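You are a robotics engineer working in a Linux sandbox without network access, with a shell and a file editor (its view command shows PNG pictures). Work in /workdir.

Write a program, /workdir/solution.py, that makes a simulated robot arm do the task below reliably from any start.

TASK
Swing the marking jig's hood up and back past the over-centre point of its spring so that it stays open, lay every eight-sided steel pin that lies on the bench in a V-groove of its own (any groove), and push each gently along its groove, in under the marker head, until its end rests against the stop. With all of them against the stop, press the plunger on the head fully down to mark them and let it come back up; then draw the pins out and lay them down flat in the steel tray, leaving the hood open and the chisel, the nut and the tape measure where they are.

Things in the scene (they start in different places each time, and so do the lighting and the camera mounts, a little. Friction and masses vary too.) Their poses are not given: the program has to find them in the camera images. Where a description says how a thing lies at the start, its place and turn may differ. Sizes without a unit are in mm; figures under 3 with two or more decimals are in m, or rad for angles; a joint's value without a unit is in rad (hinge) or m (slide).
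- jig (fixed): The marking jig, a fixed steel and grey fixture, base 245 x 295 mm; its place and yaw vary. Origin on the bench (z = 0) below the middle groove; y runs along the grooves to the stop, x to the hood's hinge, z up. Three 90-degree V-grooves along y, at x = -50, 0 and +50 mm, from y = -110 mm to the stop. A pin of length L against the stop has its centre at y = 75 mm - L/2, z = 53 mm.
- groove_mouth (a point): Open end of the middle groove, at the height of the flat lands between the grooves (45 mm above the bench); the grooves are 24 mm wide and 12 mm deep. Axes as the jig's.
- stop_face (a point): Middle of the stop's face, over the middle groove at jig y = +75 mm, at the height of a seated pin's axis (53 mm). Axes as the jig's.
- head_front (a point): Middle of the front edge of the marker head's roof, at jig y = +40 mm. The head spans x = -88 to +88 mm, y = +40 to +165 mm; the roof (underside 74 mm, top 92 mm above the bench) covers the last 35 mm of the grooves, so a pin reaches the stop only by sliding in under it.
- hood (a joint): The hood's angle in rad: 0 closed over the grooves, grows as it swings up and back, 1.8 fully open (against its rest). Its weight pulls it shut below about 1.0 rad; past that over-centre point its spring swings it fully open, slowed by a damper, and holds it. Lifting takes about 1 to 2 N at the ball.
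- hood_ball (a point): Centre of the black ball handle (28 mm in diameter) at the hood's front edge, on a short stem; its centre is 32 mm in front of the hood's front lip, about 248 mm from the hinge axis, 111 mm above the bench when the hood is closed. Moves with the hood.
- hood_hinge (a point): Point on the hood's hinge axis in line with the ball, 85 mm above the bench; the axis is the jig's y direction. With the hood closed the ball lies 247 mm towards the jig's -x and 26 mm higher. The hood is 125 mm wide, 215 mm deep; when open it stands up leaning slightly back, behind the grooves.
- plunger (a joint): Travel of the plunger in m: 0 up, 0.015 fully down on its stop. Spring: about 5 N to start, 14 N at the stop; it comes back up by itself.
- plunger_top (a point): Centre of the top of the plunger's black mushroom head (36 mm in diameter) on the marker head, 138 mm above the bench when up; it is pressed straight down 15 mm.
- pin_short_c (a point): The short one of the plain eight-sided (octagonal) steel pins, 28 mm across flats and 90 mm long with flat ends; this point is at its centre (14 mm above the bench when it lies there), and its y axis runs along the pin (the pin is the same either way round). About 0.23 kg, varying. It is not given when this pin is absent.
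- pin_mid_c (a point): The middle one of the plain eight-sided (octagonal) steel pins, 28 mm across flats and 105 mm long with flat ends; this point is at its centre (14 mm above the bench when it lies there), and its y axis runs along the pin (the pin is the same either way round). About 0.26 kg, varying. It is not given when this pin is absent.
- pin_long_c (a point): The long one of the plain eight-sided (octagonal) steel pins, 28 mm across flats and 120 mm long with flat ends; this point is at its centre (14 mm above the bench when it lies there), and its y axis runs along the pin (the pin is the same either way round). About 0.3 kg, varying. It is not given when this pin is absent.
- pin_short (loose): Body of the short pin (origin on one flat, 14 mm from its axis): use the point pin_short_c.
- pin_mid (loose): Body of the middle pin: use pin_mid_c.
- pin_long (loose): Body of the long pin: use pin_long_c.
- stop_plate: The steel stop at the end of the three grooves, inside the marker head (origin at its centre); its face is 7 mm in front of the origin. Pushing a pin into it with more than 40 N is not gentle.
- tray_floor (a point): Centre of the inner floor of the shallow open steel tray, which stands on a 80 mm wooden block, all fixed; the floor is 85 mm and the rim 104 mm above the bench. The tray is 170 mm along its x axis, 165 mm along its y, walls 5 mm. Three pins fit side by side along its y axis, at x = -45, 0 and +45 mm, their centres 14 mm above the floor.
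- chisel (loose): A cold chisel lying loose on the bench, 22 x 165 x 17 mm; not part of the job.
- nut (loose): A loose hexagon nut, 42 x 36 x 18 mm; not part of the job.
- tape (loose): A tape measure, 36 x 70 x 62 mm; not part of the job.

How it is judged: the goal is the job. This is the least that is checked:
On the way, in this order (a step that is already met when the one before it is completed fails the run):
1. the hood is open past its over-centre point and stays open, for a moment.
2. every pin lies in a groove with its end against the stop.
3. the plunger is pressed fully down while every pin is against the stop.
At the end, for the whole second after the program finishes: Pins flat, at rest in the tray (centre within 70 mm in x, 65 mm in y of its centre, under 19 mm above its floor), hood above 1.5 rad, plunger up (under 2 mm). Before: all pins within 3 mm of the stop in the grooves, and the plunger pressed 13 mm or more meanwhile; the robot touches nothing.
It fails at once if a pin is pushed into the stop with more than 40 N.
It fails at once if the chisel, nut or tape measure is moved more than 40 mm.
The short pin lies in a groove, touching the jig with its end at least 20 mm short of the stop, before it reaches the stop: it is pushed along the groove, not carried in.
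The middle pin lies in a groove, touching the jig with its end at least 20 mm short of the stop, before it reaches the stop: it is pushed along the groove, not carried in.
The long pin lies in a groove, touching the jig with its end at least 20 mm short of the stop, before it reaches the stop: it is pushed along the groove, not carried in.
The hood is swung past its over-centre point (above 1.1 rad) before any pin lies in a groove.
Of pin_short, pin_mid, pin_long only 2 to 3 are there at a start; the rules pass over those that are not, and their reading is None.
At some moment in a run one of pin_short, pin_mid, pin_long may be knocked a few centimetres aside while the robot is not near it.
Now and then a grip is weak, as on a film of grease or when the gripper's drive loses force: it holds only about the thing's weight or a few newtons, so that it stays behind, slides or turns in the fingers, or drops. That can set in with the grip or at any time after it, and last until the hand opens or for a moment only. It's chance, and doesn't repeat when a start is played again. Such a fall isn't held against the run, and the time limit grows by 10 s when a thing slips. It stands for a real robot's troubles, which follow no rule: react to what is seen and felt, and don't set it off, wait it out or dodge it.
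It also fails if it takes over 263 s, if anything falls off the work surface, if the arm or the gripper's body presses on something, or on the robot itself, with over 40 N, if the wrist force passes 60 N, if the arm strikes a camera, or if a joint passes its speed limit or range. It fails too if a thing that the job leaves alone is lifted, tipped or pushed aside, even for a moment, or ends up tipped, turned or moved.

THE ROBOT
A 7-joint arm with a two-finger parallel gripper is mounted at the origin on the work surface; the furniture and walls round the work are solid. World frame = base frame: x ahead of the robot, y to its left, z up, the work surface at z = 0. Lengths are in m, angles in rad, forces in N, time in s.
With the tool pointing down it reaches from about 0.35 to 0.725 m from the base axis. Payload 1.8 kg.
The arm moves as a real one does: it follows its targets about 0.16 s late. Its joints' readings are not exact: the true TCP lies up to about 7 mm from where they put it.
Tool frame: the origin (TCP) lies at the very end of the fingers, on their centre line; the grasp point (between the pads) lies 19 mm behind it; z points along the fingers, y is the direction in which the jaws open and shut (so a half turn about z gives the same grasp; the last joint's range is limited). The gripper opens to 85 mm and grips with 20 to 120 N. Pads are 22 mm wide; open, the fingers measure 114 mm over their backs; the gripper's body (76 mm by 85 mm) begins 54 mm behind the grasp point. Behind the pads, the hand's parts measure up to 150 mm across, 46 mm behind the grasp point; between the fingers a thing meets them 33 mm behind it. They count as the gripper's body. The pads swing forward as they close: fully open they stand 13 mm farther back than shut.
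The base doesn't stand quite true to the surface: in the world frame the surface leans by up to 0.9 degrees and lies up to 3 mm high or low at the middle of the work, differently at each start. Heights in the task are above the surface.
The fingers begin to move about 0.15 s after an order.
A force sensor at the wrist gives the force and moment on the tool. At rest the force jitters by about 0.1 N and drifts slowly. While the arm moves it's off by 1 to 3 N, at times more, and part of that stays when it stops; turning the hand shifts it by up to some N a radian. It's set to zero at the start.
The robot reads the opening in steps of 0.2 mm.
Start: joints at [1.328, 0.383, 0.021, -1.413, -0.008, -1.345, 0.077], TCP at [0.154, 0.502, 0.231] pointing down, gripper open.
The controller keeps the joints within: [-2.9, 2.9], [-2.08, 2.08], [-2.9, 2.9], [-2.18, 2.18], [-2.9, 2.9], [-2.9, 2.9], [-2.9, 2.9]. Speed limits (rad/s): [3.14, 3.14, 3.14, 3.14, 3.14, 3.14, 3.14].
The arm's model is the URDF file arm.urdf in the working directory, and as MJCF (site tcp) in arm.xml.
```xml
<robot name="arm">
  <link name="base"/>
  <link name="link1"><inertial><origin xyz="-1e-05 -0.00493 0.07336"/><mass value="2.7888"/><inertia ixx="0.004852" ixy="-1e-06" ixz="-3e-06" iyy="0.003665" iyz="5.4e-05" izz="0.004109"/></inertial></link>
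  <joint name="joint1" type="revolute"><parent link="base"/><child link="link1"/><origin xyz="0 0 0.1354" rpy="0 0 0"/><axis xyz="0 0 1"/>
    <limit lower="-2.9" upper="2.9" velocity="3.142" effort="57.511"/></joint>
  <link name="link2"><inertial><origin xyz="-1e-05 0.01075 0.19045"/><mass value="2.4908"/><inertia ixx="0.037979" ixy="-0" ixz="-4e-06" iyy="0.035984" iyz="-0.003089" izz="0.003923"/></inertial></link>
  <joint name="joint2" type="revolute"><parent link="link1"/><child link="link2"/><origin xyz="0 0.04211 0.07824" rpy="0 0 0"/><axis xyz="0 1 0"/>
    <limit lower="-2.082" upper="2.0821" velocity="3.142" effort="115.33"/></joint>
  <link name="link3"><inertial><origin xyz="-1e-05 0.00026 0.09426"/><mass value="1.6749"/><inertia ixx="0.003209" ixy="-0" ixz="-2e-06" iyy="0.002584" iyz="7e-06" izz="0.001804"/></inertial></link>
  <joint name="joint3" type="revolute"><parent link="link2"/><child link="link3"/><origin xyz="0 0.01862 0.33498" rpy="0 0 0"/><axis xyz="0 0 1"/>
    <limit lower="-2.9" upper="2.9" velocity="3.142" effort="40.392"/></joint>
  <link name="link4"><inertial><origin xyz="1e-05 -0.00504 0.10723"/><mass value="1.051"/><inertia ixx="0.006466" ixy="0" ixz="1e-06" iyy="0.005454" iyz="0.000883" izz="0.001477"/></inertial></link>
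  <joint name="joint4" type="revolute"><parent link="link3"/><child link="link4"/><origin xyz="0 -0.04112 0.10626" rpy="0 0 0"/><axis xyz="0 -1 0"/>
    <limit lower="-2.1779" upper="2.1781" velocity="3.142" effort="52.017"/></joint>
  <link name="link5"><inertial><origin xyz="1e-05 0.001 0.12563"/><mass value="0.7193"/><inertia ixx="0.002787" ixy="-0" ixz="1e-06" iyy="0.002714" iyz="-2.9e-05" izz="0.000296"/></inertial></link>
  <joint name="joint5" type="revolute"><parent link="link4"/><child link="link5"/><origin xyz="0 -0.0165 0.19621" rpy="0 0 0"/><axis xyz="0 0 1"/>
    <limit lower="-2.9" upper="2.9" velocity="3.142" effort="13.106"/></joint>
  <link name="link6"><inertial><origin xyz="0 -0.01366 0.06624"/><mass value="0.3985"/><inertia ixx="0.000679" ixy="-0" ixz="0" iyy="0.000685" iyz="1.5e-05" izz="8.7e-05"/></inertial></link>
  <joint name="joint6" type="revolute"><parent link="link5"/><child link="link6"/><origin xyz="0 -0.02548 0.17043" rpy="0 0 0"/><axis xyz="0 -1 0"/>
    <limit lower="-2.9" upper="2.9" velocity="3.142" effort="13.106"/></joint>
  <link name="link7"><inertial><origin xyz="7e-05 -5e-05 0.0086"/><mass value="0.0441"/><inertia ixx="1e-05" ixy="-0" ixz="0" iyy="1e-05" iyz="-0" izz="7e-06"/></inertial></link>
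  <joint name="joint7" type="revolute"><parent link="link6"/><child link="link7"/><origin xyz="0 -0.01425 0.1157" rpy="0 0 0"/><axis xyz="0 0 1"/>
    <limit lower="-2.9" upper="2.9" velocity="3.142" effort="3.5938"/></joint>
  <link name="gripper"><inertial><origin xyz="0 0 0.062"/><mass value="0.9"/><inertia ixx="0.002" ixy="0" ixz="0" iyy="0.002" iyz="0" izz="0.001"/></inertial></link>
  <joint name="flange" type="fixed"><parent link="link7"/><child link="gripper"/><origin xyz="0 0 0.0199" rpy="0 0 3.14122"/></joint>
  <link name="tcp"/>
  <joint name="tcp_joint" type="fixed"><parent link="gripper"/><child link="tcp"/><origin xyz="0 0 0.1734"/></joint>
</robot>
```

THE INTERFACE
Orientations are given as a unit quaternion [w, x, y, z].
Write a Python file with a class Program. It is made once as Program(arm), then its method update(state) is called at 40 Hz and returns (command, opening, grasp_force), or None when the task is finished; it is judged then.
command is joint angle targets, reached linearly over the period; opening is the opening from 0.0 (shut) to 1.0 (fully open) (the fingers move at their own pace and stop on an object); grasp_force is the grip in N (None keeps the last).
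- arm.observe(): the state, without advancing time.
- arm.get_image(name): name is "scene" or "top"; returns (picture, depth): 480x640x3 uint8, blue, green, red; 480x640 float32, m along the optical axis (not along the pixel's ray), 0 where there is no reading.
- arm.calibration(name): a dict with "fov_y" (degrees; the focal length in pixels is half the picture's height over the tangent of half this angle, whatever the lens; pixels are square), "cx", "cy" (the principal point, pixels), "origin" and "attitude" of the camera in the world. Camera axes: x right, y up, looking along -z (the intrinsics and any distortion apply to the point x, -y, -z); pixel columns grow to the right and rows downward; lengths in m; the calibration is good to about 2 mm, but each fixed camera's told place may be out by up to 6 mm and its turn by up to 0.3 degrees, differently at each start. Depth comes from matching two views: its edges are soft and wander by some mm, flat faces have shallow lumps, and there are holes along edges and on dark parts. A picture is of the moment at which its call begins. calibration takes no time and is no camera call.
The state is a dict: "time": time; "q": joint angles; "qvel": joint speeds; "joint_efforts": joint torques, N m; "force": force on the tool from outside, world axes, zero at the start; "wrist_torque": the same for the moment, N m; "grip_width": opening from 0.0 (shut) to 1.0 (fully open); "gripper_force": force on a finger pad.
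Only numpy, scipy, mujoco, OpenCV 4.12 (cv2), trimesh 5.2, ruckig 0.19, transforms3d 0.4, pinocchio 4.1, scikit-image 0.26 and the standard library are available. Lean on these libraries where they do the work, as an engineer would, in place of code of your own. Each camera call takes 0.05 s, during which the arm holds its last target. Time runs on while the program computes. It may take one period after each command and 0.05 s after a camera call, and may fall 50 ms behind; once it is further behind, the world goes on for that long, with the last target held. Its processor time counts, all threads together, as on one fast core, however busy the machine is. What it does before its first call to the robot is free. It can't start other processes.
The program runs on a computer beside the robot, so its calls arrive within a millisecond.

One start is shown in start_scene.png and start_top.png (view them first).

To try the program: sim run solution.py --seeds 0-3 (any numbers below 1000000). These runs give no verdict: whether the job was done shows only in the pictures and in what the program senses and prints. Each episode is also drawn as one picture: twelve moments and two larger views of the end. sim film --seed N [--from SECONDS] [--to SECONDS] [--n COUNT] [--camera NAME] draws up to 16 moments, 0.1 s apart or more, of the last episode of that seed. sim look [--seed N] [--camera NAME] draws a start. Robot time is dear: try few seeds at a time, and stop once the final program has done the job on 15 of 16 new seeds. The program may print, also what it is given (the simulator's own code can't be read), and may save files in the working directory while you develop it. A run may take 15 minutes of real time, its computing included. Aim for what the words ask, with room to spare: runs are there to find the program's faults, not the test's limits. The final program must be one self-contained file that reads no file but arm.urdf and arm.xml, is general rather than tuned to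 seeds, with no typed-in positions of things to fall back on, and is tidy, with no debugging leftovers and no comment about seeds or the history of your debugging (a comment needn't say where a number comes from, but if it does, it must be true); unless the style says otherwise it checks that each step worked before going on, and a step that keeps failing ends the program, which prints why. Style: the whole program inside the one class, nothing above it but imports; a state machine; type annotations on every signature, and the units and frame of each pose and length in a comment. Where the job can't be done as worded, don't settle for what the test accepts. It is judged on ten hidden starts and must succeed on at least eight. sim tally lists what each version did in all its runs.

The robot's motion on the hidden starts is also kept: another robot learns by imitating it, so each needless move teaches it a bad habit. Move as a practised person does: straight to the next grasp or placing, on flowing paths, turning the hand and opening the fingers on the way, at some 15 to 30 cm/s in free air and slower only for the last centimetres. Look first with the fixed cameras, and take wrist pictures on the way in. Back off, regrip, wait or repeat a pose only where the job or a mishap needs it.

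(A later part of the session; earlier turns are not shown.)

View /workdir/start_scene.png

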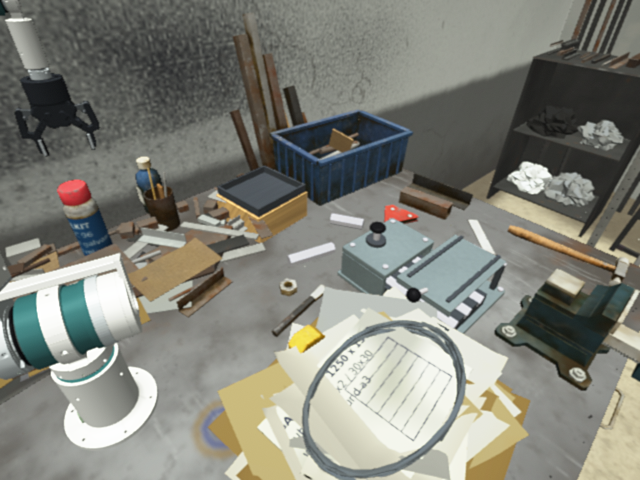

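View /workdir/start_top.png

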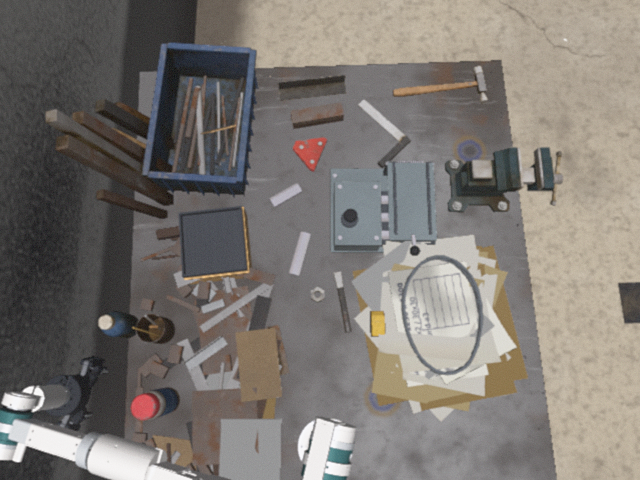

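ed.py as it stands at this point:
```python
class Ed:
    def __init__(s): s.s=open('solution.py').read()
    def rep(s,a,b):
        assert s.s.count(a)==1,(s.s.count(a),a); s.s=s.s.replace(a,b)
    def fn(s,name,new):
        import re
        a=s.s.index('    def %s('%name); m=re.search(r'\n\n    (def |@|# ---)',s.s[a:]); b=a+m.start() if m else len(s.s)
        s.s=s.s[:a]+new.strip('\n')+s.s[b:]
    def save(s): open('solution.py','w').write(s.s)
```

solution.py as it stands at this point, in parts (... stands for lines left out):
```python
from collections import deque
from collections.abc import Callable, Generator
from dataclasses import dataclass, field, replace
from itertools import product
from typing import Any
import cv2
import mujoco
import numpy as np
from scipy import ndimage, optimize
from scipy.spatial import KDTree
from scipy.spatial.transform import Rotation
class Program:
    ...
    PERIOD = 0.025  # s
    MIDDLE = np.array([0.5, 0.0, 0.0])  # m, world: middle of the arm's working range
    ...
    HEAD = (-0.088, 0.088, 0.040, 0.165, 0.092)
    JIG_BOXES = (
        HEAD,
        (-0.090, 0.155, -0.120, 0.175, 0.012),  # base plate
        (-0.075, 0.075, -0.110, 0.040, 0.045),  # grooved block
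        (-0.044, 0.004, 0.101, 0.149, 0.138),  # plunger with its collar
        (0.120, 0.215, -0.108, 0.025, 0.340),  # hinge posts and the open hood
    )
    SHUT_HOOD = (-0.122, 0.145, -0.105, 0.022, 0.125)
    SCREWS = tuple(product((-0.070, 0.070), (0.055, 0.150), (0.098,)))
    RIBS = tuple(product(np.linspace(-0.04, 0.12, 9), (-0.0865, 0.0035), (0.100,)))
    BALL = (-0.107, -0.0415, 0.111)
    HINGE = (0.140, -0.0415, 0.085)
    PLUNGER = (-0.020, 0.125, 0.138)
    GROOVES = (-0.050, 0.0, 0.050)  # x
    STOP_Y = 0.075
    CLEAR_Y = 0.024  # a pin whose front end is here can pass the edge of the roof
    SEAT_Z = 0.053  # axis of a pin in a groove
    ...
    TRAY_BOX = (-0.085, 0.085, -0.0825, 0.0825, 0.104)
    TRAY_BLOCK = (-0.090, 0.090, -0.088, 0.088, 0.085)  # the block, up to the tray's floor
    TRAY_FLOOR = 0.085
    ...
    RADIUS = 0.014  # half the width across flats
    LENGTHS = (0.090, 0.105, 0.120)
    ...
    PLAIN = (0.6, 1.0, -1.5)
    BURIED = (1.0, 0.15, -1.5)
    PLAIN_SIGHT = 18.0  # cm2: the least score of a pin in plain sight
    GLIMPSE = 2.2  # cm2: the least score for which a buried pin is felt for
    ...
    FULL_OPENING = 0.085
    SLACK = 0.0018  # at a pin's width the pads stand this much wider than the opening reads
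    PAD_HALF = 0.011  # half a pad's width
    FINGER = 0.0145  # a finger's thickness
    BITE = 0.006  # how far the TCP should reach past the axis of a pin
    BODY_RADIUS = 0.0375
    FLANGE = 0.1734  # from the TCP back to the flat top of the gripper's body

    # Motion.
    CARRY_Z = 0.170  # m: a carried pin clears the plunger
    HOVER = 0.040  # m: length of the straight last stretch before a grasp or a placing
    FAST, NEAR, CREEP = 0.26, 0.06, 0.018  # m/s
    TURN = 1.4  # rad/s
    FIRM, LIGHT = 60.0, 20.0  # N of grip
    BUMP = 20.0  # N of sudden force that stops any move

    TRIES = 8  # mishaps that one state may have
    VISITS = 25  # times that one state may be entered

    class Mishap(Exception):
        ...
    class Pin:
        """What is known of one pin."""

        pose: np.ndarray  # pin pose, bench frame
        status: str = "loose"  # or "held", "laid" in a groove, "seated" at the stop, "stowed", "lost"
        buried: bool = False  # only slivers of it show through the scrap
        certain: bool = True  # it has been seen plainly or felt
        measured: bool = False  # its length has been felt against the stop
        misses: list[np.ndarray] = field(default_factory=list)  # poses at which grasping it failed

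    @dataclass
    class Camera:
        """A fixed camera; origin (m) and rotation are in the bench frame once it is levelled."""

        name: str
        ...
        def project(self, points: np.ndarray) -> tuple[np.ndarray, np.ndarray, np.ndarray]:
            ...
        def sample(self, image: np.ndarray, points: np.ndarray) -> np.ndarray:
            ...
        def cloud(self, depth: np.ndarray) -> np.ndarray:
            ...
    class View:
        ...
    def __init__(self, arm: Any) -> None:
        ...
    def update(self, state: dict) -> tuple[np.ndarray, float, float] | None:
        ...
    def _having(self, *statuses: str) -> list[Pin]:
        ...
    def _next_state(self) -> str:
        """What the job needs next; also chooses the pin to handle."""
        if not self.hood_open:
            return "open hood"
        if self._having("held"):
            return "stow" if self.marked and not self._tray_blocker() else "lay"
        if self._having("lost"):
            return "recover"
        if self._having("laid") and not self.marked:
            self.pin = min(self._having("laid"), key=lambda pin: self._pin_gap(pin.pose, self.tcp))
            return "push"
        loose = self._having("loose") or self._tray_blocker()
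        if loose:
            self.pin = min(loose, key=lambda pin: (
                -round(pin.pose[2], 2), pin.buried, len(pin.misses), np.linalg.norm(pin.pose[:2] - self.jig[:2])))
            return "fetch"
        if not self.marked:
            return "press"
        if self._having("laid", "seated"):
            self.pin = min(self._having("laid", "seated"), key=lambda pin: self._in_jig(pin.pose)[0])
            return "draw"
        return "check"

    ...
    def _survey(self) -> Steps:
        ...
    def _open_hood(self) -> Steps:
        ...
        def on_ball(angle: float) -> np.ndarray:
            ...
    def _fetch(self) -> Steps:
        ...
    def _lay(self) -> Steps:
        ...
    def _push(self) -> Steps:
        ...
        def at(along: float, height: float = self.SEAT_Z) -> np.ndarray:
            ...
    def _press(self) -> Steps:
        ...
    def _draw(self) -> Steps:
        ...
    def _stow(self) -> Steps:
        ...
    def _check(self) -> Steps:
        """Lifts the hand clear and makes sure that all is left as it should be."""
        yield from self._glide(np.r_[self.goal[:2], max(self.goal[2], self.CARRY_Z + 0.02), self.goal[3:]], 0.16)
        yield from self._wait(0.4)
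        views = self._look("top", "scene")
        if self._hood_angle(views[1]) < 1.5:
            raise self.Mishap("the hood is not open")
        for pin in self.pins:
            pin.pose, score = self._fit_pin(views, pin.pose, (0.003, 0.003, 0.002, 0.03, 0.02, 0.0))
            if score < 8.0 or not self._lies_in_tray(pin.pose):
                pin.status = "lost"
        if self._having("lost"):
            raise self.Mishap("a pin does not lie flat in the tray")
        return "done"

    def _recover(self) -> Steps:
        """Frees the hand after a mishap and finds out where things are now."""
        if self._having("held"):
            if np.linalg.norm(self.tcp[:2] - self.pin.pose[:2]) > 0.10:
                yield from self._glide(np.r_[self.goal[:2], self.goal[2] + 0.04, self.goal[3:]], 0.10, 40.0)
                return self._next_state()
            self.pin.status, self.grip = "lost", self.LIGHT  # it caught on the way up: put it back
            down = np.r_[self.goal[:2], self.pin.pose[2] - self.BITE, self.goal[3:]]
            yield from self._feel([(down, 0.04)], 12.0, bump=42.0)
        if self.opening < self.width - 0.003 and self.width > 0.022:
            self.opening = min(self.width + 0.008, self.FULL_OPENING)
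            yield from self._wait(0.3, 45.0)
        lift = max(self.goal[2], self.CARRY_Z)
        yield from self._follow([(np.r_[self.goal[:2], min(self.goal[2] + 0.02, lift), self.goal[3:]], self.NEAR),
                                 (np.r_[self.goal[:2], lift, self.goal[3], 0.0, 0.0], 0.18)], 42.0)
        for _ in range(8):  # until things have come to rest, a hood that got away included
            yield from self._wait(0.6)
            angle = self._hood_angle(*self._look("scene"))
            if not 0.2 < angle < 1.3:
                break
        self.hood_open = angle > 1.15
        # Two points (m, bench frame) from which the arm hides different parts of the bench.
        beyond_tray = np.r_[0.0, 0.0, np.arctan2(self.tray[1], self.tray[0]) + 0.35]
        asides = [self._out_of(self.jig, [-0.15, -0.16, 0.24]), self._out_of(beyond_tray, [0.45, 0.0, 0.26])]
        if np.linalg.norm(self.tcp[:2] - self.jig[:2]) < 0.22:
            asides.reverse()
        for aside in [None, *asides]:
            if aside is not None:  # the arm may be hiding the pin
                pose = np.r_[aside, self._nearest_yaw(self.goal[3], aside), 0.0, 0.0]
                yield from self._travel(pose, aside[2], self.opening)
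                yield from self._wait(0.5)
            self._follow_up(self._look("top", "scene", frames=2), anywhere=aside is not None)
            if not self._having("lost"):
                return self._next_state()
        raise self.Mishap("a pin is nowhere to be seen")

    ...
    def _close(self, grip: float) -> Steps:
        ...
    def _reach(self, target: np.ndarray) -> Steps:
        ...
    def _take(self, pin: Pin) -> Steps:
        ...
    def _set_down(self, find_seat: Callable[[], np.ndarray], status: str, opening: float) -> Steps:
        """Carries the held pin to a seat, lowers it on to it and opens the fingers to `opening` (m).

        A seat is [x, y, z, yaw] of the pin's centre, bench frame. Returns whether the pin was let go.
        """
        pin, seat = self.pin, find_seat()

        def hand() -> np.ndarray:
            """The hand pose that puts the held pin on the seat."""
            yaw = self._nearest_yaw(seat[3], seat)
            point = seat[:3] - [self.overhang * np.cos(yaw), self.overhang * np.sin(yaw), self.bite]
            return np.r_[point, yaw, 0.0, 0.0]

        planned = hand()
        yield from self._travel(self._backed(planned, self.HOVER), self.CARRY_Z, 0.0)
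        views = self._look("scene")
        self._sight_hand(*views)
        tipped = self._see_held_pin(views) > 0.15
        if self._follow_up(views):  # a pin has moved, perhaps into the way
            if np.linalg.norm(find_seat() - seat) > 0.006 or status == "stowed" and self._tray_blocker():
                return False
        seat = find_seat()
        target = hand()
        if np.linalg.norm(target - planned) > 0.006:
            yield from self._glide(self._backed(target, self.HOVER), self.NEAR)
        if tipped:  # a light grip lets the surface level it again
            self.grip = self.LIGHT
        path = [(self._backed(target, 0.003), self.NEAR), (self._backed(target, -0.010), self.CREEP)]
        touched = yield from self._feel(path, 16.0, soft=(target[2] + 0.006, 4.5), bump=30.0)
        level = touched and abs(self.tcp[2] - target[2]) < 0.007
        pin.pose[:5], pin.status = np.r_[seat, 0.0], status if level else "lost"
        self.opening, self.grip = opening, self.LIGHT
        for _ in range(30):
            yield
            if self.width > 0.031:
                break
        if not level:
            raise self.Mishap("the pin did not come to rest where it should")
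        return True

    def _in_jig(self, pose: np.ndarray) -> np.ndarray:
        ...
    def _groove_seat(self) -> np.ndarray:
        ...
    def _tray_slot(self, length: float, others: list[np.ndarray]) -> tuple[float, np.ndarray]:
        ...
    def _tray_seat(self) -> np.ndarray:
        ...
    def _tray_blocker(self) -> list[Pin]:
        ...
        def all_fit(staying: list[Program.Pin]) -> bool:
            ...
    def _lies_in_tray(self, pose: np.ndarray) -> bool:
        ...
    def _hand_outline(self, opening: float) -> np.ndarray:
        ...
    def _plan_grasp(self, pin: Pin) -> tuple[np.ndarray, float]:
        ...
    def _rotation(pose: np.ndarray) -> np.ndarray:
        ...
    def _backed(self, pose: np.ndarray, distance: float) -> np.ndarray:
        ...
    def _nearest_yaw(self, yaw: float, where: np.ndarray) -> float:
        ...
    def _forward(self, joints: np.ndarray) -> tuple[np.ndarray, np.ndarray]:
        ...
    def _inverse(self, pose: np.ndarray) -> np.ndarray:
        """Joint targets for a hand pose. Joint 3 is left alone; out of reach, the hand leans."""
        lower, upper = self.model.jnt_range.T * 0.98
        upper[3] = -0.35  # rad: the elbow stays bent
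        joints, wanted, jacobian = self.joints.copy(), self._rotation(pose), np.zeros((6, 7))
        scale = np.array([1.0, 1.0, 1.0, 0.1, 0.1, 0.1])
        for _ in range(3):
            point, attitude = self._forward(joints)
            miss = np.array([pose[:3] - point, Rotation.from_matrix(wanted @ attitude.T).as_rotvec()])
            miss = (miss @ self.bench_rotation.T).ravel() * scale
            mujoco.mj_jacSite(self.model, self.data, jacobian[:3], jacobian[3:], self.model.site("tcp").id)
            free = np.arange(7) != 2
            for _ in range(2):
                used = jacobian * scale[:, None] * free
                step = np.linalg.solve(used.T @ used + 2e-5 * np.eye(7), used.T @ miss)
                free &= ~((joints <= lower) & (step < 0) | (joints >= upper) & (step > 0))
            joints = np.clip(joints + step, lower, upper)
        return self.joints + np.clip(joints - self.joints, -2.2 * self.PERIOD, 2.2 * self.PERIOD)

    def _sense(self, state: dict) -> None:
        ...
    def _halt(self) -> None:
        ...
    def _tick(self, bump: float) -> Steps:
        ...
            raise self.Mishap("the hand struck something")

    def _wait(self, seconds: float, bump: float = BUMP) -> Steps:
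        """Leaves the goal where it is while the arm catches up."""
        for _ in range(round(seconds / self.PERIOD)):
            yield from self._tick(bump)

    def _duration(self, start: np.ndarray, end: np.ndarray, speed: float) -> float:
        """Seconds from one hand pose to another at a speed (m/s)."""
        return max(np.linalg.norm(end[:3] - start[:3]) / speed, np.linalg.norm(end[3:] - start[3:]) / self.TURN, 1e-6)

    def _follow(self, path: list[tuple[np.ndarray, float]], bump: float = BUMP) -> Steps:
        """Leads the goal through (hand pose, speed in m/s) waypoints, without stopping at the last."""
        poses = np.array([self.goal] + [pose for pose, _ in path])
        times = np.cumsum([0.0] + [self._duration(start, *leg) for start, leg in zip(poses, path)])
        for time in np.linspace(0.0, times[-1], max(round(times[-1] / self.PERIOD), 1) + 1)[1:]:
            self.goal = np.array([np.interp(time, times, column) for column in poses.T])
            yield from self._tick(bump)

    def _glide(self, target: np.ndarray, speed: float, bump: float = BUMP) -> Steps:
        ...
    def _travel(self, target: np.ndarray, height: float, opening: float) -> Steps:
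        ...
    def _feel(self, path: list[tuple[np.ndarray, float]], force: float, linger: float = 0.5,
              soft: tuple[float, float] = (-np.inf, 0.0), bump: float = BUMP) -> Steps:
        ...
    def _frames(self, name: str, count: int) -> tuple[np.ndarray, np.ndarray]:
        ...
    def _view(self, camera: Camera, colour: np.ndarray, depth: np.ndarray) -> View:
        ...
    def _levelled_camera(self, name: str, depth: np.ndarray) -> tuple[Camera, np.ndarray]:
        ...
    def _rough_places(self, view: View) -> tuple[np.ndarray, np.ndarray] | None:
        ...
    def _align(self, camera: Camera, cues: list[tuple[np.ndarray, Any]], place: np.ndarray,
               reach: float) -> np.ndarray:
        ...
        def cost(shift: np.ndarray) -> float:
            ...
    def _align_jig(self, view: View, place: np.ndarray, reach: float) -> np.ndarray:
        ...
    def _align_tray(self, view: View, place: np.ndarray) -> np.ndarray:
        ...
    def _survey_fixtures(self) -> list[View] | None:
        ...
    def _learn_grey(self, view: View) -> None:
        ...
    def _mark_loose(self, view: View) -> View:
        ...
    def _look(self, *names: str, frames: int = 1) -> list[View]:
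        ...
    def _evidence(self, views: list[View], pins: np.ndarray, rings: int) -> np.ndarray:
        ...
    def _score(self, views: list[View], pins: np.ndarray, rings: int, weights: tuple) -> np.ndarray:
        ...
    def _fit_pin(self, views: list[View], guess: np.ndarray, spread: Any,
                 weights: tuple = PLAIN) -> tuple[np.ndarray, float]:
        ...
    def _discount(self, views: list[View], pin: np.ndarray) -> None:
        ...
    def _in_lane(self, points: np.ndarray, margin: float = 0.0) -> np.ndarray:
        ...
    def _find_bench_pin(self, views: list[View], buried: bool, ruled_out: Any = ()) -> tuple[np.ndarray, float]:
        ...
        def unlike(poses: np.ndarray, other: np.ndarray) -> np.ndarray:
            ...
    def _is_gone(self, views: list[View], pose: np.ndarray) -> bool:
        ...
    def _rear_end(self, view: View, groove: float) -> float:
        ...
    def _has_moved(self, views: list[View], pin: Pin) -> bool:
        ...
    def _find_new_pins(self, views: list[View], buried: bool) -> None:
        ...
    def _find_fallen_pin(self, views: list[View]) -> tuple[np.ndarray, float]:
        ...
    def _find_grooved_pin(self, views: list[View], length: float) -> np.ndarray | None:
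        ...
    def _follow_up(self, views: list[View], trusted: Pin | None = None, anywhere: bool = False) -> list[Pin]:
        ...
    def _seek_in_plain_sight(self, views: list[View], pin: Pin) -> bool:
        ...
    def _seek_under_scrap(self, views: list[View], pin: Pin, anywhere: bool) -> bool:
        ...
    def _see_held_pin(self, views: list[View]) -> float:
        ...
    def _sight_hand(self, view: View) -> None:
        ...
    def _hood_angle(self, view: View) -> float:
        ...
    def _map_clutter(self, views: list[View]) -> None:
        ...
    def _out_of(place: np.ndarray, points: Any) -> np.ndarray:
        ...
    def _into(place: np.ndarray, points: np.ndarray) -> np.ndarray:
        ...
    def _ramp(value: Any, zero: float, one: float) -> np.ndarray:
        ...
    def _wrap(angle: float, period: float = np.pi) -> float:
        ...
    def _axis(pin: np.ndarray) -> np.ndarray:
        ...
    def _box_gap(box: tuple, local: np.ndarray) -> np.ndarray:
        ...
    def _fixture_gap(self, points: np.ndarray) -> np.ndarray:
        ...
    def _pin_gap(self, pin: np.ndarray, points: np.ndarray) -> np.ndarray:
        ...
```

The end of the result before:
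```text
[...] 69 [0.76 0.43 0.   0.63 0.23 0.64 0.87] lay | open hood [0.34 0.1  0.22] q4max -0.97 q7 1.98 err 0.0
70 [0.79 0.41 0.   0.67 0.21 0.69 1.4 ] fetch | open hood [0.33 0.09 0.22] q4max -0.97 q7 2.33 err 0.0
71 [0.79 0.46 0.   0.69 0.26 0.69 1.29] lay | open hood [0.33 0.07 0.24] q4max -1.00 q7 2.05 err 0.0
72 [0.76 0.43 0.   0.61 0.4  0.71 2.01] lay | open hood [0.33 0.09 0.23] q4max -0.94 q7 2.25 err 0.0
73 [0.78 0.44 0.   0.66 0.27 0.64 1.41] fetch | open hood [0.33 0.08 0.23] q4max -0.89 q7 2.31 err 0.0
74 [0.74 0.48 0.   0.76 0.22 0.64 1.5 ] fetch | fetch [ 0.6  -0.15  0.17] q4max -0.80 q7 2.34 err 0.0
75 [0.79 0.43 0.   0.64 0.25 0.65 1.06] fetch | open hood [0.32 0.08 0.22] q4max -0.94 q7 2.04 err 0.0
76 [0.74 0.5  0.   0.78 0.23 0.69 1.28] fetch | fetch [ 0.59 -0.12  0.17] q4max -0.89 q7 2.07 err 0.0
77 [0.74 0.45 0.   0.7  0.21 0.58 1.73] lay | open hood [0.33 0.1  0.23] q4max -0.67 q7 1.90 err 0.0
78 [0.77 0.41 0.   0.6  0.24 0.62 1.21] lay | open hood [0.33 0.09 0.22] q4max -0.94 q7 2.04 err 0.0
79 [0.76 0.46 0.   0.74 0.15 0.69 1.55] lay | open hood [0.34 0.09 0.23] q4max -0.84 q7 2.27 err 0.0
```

```bash
cd /workdir && cat > fx.py <<'EOF'
from ed import Ed
e=Ed()
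e.fn('_duration','''
    def _duration(self, start: np.ndarray, end: np.ndarray, speed: float) -> float:
        """Seconds from one hand pose to another at a speed (m/s), or longer if the wrist has far to turn."""
        swing = np.arctan2(end[1], end[0]) - np.arctan2(start[1], start[0])  # rad: the base's share of the yaw
        turn = np.linalg.norm(end[3:] - start[3:] - [swing, 0.0, 0.0])
        return max(np.linalg.norm(end[:3] - start[:3]) / speed, turn / self.TURN, 1e-6)
''')
e.rep("    TURN = 1.4  # rad/s\n","    TURN = 1.3  # rad/s of the wrist\n    JOINT_SPEED = 1.7  # rad/s: no joint's target moves faster\n")
e.rep("        return self.joints + np.clip(joints - self.joints, -2.2 * self.PERIOD, 2.2 * self.PERIOD)",
"        most = self.JOINT_SPEED * self.PERIOD\n        return self.joints + np.clip(joints - self.joints, -most, most)")
e.rep('''        if self._having("lost"):
            return "recover"
        if self._having("laid") and not self.marked:
            self.pin = min(self._having("laid"), key=lambda pin: self._pin_gap(pin.pose, self.tcp))
            return "push"
''','''        if self._having("laid") and not self.marked:
            self.pin = min(self._having("laid"), key=lambda pin: self._pin_gap(pin.pose, self.tcp))
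            return "push"
        if self._having("lost"):
            return "recover"
''')
e.rep("# poses at which grasping it failed","# poses at which taking or placing it failed")
e.rep('''        if self._follow_up(views):  # a pin has moved, perhaps into the way
''','''        if self._follow_up(views):  # a pin has moved, perhaps into the way
            if any(np.linalg.norm(other.pose[:2] - seat[:2]) < 0.12 for other in self._having("lost")):
                raise self.Mishap("a pin near the seat has moved, and the hand hides it")
''')
e.rep('''        level = touched and abs(self.tcp[2] - target[2]) < 0.007
''','''        if touched and self.tcp[2] - target[2] > 0.012 and not pin.misses:
            pin.misses.append(np.r_[seat, 0.0, pin.pose[5]])
            raise self.Mishap("the pin came down on something")
        level = touched and abs(self.tcp[2] - target[2]) < 0.007
''')
e.rep('''        if self._having("held"):
            if np.linalg.norm(self.tcp[:2] - self.pin.pose[:2]) > 0.10:
                yield from self._glide(np.r_[self.goal[:2], self.goal[2] + 0.04, self.goal[3:]], 0.10, 40.0)
                return self._next_state()
            self.pin.status''','''        if self._having("held") and np.linalg.norm(self.tcp[:2] - self.pin.pose[:2]) < 0.10:
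            self.pin.status''')
e.rep('''        if self.opening < self.width - 0.003 and self.width > 0.022:
            self.opening = min(self.width + 0.008, self.FULL_OPENING)
            yield from self._wait(0.3, 45.0)
        lift = max(self.goal[2], self.CARRY_Z)
''','''        lift = max(self.goal[2], self.CARRY_Z)  # m
        if self._having("held"):  # higher, for the cameras to see under the pin
            lift, self.grip = max(self.goal[2], self.CARRY_Z + 0.05), self.FIRM
        elif self.opening < self.width - 0.003 and self.width > 0.022:
            self.opening = min(self.width + 0.008, self.FULL_OPENING)
            yield from self._wait(0.3, 45.0)
''')
e.rep('''            self._follow_up(self._look("top", "scene", frames=2), anywhere=aside is not None)
''','''            views = self._look("top", "scene", frames=2)
            if self._having("held"):
                self._see_held_pin(views)
            self._follow_up(views, anywhere=aside is not None)
''')
e.save()
EOF
python fx.py; awk 'length>120' solution.py; export OMP_NUM_THREADS=1; for a in 0 20 40 60; do python kin.py $a $((a+10)) > k$a.log 2>&1 & done; wait; cat k0.log k20.log k40.log k60.log | grep -v Done | cut -c1-50 | sort -k8 | tail -5; sed -n '/def _recover/,/handling/p' solution.py
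```

```text
47 [0.74 0.46 0.   0.68 0.18 0.66 1.37] fetch | op
67 [0.78 0.44 0.   0.67 0.22 0.63 1.37] fetch | op
61 [0.78 0.42 0.   0.59 0.2  0.65 1.39] fetch | op
25 [0.78 0.42 0.   0.59 0.36 0.59 1.44] lay | open
40.9 s, push: the pin did not arrive at the stop
    def _recover(self) -> Steps:
        """Frees the hand after a mishap and finds out where things are now."""
        if self._having("held") and np.linalg.norm(self.tcp[:2] - self.pin.pose[:2]) < 0.10:
            self.pin.status, self.grip = "lost", self.LIGHT  # it caught on the way up: put it back
            down = np.r_[self.goal[:2], self.pin.pose[2] - self.BITE, self.goal[3:]]
            yield from self._feel([(down, 0.04)], 12.0, bump=42.0)
        lift = max(self.goal[2], self.CARRY_Z)  # m
        if self._having("held"):  # higher, for the cameras to see under the pin
            lift, self.grip = max(self.goal[2], self.CARRY_Z + 0.05), self.FIRM
        elif self.opening < self.width - 0.003 and self.width > 0.022:
            self.opening = min(self.width + 0.008, self.FULL_OPENING)
            yield from self._wait(0.3, 45.0)
        yield from self._follow([(np.r_[self.goal[:2], min(self.goal[2] + 0.02, lift), self.goal[3:]], self.NEAR),
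                                 (np.r_[self.goal[:2], lift, self.goal[3], 0.0, 0.0], 0.18)], 42.0)
        for _ in range(8):  # until things have come to rest, a hood that got away included
            yield from self._wait(0.6)
            angle = self._hood_angle(*self._look("scene"))
            if not 0.2 < angle < 1.3:
                break
        self.hood_open = angle > 1.15
        # Two points (m, bench frame) from which the arm hides different parts of the bench.
        beyond_tray = np.r_[0.0, 0.0, np.arctan2(self.tray[1], self.tray[0]) + 0.35]
        asides = [self._out_of(self.jig, [-0.15, -0.16, 0.24]), self._out_of(beyond_tray, [0.45, 0.0, 0.26])]
        if np.linalg.norm(self.tcp[:2] - self.jig[:2]) < 0.22:
            asides.reverse()
        for aside in [None, *asides]:
            if aside is not None:  # the arm may be hiding the pin
                pose = np.r_[aside, self._nearest_yaw(self.goal[3], aside), 0.0, 0.0]
                yield from self._travel(pose, aside[2], self.opening)
                yield from self._wait(0.5)
            views = self._look("top", "scene", frames=2)
            if self._having("held"):
                self._see_held_pin(views)
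            self._follow_up(views, anywhere=aside is not None)
            if not self._having("lost"):
                return self._next_state()
        raise self.Mishap("a pin is nowhere to be seen")

    # ------------------------------------------------------------------ handling
```

```bash
cd /workdir && diff dev.py drop.py; sim run dev.py --seeds 108,111; sim run drop.py --seeds 10,12
```

```text
39c39
<         s.t=st['time']; r=super().update(st) if sum(s.mishaps.values())<5 else None
---
>         s.t=st['time']; r=super().update(st) if sum(s.mishaps.values())<9 else None
44a45,60
>         return r
> 
> Dev=Program
> class Program(Dev):
>     """opens the fingers on some carries, to exercise recovery"""
>     def __init__(s,arm):
>         super().__init__(arm); s.rng=None; s.at=None; s.until=0; s.drops=0; s.prev=None
>     def update(s,st):
>         r=super().update(st)
>         if s.rng is None: s.rng=np.random.default_rng(int(s.jig[0]*1e6))
>         if s.state!=s.prev:
>             s.at=None
>             if s.state in('lay','stow') and s.prev in('fetch','draw') and s.drops<(2 if s.state=='lay' else 4) and s.rng.random()<.7: s.at=st['time']+s.rng.uniform(.5,2.8)
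>             s.prev=s.state
>         if s.at and st['time']>s.at: s.at=None; s.until=st['time']+.25; s.drops+=1; print('   DROP at jig',s._into(s.jig,s.tcp)*1e3)
>         if r and st['time']<s.until: r=(r[0],.38,r[2])
seed 108: ran (51.6 s, 0.33 s of it while the program computed)
  peaks (forces smoothed over 0.04 s; joint_speed as a share of its limit): {'wrist_N': 26.03, 'joint_speed': 0.36}
  printed:
       sight [-1.8  8.1 -3.2] d [-1.8  8.1 -3.2]  hood 0.08
    0.0 survey loose105 loose120
    0.7 open hood loose105 loose120
       sight [-1.   3.5 -2.6] d [ 0.9 -4.6  0.6]  hood 0.08
       grasp [513.6  99.7  14.  596.1   0.  119.6] [ 0.  0. -6.] [34.2  0.  -0. ] 0.06
    8.6 fetch loose105 loose120
       sight [-2.3  4.7 -4.3] d [-1.4  1.3 -1.7]  hood 1.83
    12.6 lay loose105 held120
       held over -0.3->2.0 L 120->118 tip 0.00 bite 5.6->5.0
       felt [ 49.9 -36.3  49.3] F [-0.7  1.5  4.3]
    16.1 push loose105 laid118
       felt [ 48.  -56.8  55.3] F [ 1.9 -6.  -0.5]
       grasp [ 645.3  114.8   14.  2272.7    0.   105.5] [ 0.  0. -6.] [130.2   0.    0. ] 0.06
    19.5 fetch loose105 seated120
    23.6 lay held105 seated120
       held over -0.2->0.1 L 105->101 tip 0.02 bite 5.4->5.4
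       felt [ -0.5 -26.8  48.8] F [-0.5  0.4  2.9]
    27.0 push laid101 seated120
       felt [ -1.9 -41.3  55.1] F [ 1.4 -5.8 -0.4]
    30.4 press seated105 seated120
       felt [-19.5 124.6 124.7] F [-5.5  2.2 24. ]
    33.5 draw seated105 seated120
    36.5 stow held105 seated120
       held over 4.3->4.7 L 105->105 tip 0.03 bite 5.1->6.1
       felt [30.5 -5.4 94. ] F [-1.3 -0.1  3.8]
    40.6 draw stowed105 seated120
    45.1 stow stowed105 held120
       held over 0.2->0.3 L 120->120 tip 0.02 bite 5.3->6.3
       felt [-29.7  -0.5  93.3] F [-1.1  0.1  4.3]
    49.4 check stowed105 stowed120
    Done: 2 pins are marked and lie in the tray.
    50.2 done stowed105 stowed120
       end [27.2 -2.6 99.5] -0.7 0.2
       end [-34.1  -5.   99.5] 0.6 0.5
    /workdir/data/log_59240.pkl
seed 111: ran (50.21 s, 0.61 s of it while the program computed)
  peaks (forces smoothed over 0.04 s; joint_speed as a share of its limit): {'wrist_N': 26.31, 'joint_speed': 0.29}
  printed:
       sight [-5.9  3.6 -6.2] d [-5.9  3.6 -6.2]  hood 0.08
    0.0 survey loose105 loose96
    0.7 open hood loose105 loose96
       sight [-1.1  1.8 -4.2] d [ 4.8 -1.8  1.9]  hood 0.08
       grasp [ 553.4  118.4   14.  2681.5    0.   104.9] [ 0.  0. -6.] [-26.4   0.    0. ] 0.06
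    8.5 fetch loose105 loose96
    12.3 lay held105 loose96
       held over -0.8->1.3 L 105->102 tip 0.00 bite 5.4->4.6
       gone? True [ 676.7  107.4   14.  1644.2    0.    95.8] [3.7 0.8 5.9]
       moved loose [121.9 248.1  14. ]
       fallen [ 676.4   85.9   15.4 2001.9  -40.7  103.4] jig [120.7 226.7  15.4] 6.2
       felt [ 52.1 -26.   48.9] F [-1.1 -0.8  4.5]
    15.8 push laid102 lost96
       fallen [ 665.2   84.9   12.8 1682.2    0.7   90.3] jig [109.4 226.3  12.8] 37.5
       felt [ 48.  -41.   55.1] F [ 0.1 -5.6  0.1]
       grasp [ 665.2   84.9   14.  1682.2    0.    90.3] [ 0.  0. -6.] [-83.6   0.    0. ] 0.06
    19.1 fetch seated105 loose90
    22.9 lay seated105 held90
       held over -0.3->-2.5 L 90->91 tip 0.01 bite 5.4->4.8
       felt [  2.  -23.8  49.2] F [-2.3 -0.2  4.8]
    26.1 push seated105 laid91
       felt [ -1.9 -26.5  54.9] F [ 0.1 -5.5  0.6]
    29.5 press seated105 seated90
       felt [-19.8 123.2 123.3] F [-8.7  0.  24.5]
    32.6 draw seated105 seated90
    35.6 stow seated105 held90
       held over -11.7->-14.4 L 90->90 tip 0.04 bite 4.4->5.2
       felt [ 30.3 -15.   94.6] F [-2.9 -0.7  4. ]
    39.6 draw seated105 stowed90
    43.9 stow held105 stowed90
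       held over -4.3->-4.8 L 105->105 tip 0.00 bite 5.3->4.9
       felt [-29.6  -5.4  93.9] F [-2.7 -1.1  4.4]
    48.0 check stowed105 stowed90
    Done: 2 pins are marked and lie in the tray.
    48.7 done stowed105 stowed90
       end [-34.1  -2.6  97.7] -0.2 -1.3
       end [25.5 -7.2 98.5] 2.4 -0.5
    /workdir/data/log_56642.pkl
seed 108 drawn, picture: /workdir/pics/film_113_108.png
seed 111 drawn, picture: /workdir/pics/film_113_111.png
2 run
seed 10: ran (73.05 s, 0.57 s of it while the program computed)
  peaks (forces smoothed over 0.04 s; joint_speed as a share of its limit): {'wrist_N': 26.9, 'joint_speed': 0.46}
  printed:
       sight [-2.2  5.2 -3.5] d [-2.2  5.2 -3.5]  hood 0.07
    0.0 survey loose120 loose91
    0.5 open hood loose120 loose91
       sight [ 1.8  4.3 -5.8] d [ 4.  -0.9 -2.3]  hood 0.08
       grasp [ 581.1  125.9   14.  1838.8   -0.    90.8] [ 0.  0. -6.] [-74.6  -0.   -0. ] 0.06
    8.5 fetch loose120 loose91
    12.5 lay loose120 held91
       DROP at jig [ 42.6 215.5 168.9]
    14.1 s, lay: the pin slipped out
    14.1 recover loose120 lost91
       fallen [ 587.2  113.7   13.5 1558.9    5.8   91.9] jig [ 44.8 299.3  13.5] 30.9
       grasp [ 587.2  113.7   14.  1558.9    0.    91.9] [ 0.  0. -6.] [-90.7   0.    0. ] 0.06
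    14.8 fetch loose120 loose92
       gone? True [ 587.2  113.7   14.  1558.9    0.    91.9] [ 0.   0.  24.8]
       moved loose [ 44.8 299.3  14. ]
       fallen [ 629.3  107.7   14.  1540.5  -11.9   92.2] jig [ 86.1 289.1  14. ] 30.9
       grasp [ 629.3  107.7   14.  1540.5    0.    92.2] [ 0.  0. -6.] [-91.7   0.    0. ] 0.038
    19.9 lay loose120 held92
       DROP at jig [ 83.1 265.3 149.5]
    21.2 s, lay: the pin slipped out
    21.2 recover loose120 lost92
       fallen [ 607.6  166.3   12.7 1558.7    1.5   92.1] jig [ 70.5 349.5  12.7] 67.1
       grasp [ 680.1  121.5   14.  1405.1    0.   119.9] [ 0.  0. -6.] [-99.5   0.    0. ] 0.06
    21.8 fetch loose120 loose92
    25.5 lay held120 loose92
    25.8 s, lay: the pin slipped out
    25.8 recover lost120 loose92
       fallen [ 671.9  119.4   13.8 1473.6    7.5  119.6] jig [129.6 296.4  13.8] 42.3
       grasp [ 671.9  119.4   14.  1473.6    0.   119.6] [ 0.  0. -6.] [-95.6   0.    0. ] 0.06
    26.9 fetch loose120 loose92
    29.6 lay held120 loose92
       held over -0.3->-1.1 L 120->117 tip 0.01 bite 5.4->5.2
       felt [ 50.  -35.9  49.1] F [1.6 0.4 5. ]
    33.1 push laid117 loose92
       felt [ 48.7 -58.5  54.6] F [ 5.1 -5.2 -0.5]
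       grasp [ 607.6  166.3   14.  1558.7    0.    92.1] [ 0.  0. -6.] [-90.7   0.    0. ] 0.06
    36.4 fetch seated120 loose92
    40.6 lay seated120 held92
       held over -0.1->0.1 L 92->91 tip 0.01 bite 5.5->5.1
       felt [  0.  -21.3  47.6] F [0.8 0.3 4.7]
    44.3 push seated120 laid91
       felt [ -2.6 -28.   55.6] F [ 5.4 -5.5  0.4]
    47.7 press seated120 seated90
       felt [-19.6 124.5 123.8] F [-5.   2.4 24.6]
    50.8 draw seated120 seated90
    53.8 stow seated120 held90
       held over -11.8->-12.4 L 90->90 tip 0.00 bite 5.0->4.1
       felt [ 30.3 -12.6  93.2] F [ 2.  -0.5  4.9]
    58.1 draw seated120 stowed90
    62.7 stow held120 stowed90
       DROP at jig [ -0.6 387.  170.4]
       gone? True [  521.7   257.5   175.6 -1540.1     4.5   120. ] [ 1.   0.1 14.8]
       held over 0.1->0.1 L 120->120 tip 0.00 bite 5.4->5.4
    65.4 s, stow: the pin slipped out
    65.4 recover lost120 stowed90
       fallen [ 516.2  289.3  109.3 1644.3 -151.   119.1] jig [ -8.1 481.1 109.3] 65.7
       grasp [ 516.2  289.3  109.3 1644.3 -151.   119.1] [ 0.1 -0.9 -5.9] [-85.8  -8.6  -0.6] 0.038
    66.5 fetch loose119 stowed90
    68.7 stow held119 stowed90
       held over 0.1->1.4 L 119->117 tip 0.01 bite 5.2->4.1
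       DROP at jig [-13.1 504.  105. ]
       felt [-30.    0.9  92.9] F [ 0.3 -0.5  7.4]
    70.9 check stowed117 stowed90
    Done: 2 pins are marked and lie in the tray.
    71.7 done stowed117 stowed90
       end [-32.1  -0.4 100.6] -0.3 0.8
       end [29.3 -2.7 99.2] 1.6 -0.5
    /workdir/data/log_57281.pkl
seed 12: ran (66.79 s, 0.67 s of it while the program computed)
  peaks (forces smoothed over 0.04 s; joint_speed as a share of its limit): {'wrist_N': 32.91, 'joint_speed': 0.43}
  printed:
       sight [-3.2  5.2 -6.2] d [-3.2  5.2 -6.2]  hood 0.08
    0.0 survey loose104 loose92
    0.6 open hood loose104 loose92
       grasp [445.4  67.2  14.  153.7   0.  104.3] [ 0.  0. -6.] [8.8 0.  0. ] 0.06
    8.4 fetch loose104 loose92
    12.3 lay held104 loose92
       held over -0.4->0.7 L 104->100 tip 0.01 bite 5.5->3.3
       felt [ 50.3 -26.9  48.8] F [-0.6  0.6  3.7]
    15.9 push laid100 loose92
       gone? True [ 572.4  117.1   14.  1261.1    0.    91.7] [ 0.7  0.8 48.3]
       moved loose [-16.  277.9  14. ]
       fallen [ 645.4  125.2   13.4 1213.6  -27.3   90.1] jig [ 55.8 293.3  13.4] 57.3
       felt [ 48.5 -41.8  54.8] F [ 0.9 -5.4 -0.4]
       grasp [ 645.4  125.2   14.  1213.6    0.    90.1] [ 0.  0. -6.] [69.5  0.   0. ] 0.06
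    19.1 fetch seated105 loose90
    23.2 lay seated105 held90
       DROP at jig [ 50.9 257.  161.6]
    24.5 s, lay: the pin slipped out
    24.5 recover seated105 lost90
       fallen [ 627.4  166.9   14.2 1638.8    9.5   90.1] jig [ 33.8 333.   14.2] 66.6
       grasp [ 627.4  166.9   14.  1638.8    0.    90.1] [  0.8 -12.   -6. ] [93.9  0.   0. ] 0.06
    25.1 fetch seated105 loose90
    29.0 lay seated105 held90
       DROP at jig [ 18.3 126.9 171.7]
    30.9 s, lay: the pin slipped out
    30.9 recover seated105 lost90
       gone? True [ 511.2 -152.    53.  1470.7    0.    90.1] [ 7.3  7.7 14.8]
       fallen [ 528.7 -196.3   59.5 1869.8   16.8   97.4] jig [-28.1 -38.2  59.5] 38.0
       grasp [ 528.7 -196.3   59.5 1869.8   16.8   97.4] [-0.   0.1 -6. ] [107.1   0.9   0.3] 0.06
    32.0 fetch seated105 loose97
    34.8 lay seated105 held97
       held over 0.3->3.5 L 97->90 tip 0.06 bite 5.6->4.3
       felt [  0.4 -24.9  48.6] F [-0.2  0.3  5.1]
    37.1 push seated105 laid90
       felt [ -1.3 -26.   54.6] F [ 0.2 -5.4 -0.6]
    40.5 press seated105 seated90
       felt [-19.6 123.2 123.1] F [-6.   0.7 23.8]
    43.6 draw seated105 seated90
    46.6 stow seated105 held90
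       held over 11.7->11.7 L 90->90 tip 0.03 bite 5.0->6.0
       DROP at jig [-118.2  426.9  150.4]
    49.7 s, stow: the pin slipped out
    49.7 recover seated105 lost90
    50.4 s, recover: the hand struck something
       fallen [ 507.9  299.2   98.1 1571.9   -0.6   95.2] jig [-98.4 452.8  98.1] 40.5
    51.5 draw seated105 stowed95
    56.2 stow held105 stowed95
       DROP at jig [ 27.5  83.9 170.4]
    57.8 s, stow: the pin slipped out
    57.8 recover lost105 stowed95
       fallen [ 626.4   97.4   12.9 1056.3    2.7  108.6] jig [ 39.7 263.8  12.9] 48.6
       grasp [ 626.4   97.4   14.  1056.3    0.   108.6] [ 0.  0. -6.] [60.5  0.   0. ] 0.06
    58.4 fetch loose109 stowed95
       sight [-2.3  5.4 -4.8] d [ 2.2 -0.9  0.8]  hood 1.83
    61.4 stow held109 stowed95
       held over -0.0->4.7 L 109->117 tip 0.06 bite 5.4->6.4
       felt [-48.2   4.6  92.8] F [-0.6  0.6  4. ]
    64.6 check stowed117 stowed95
    Done: 2 pins are marked and lie in the tray.
    65.4 done stowed117 stowed95
       end [-45.    3.6  98.5] -0.4 -0.1
       end [ 5.2 -0.8 98.5] 4.7 0.3
    /workdir/data/log_56054.pkl
seed 10 drawn, picture: /workdir/pics/film_115_10.png
seed 12 drawn, picture: /workdir/pics/film_115_12.png
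2 run
```

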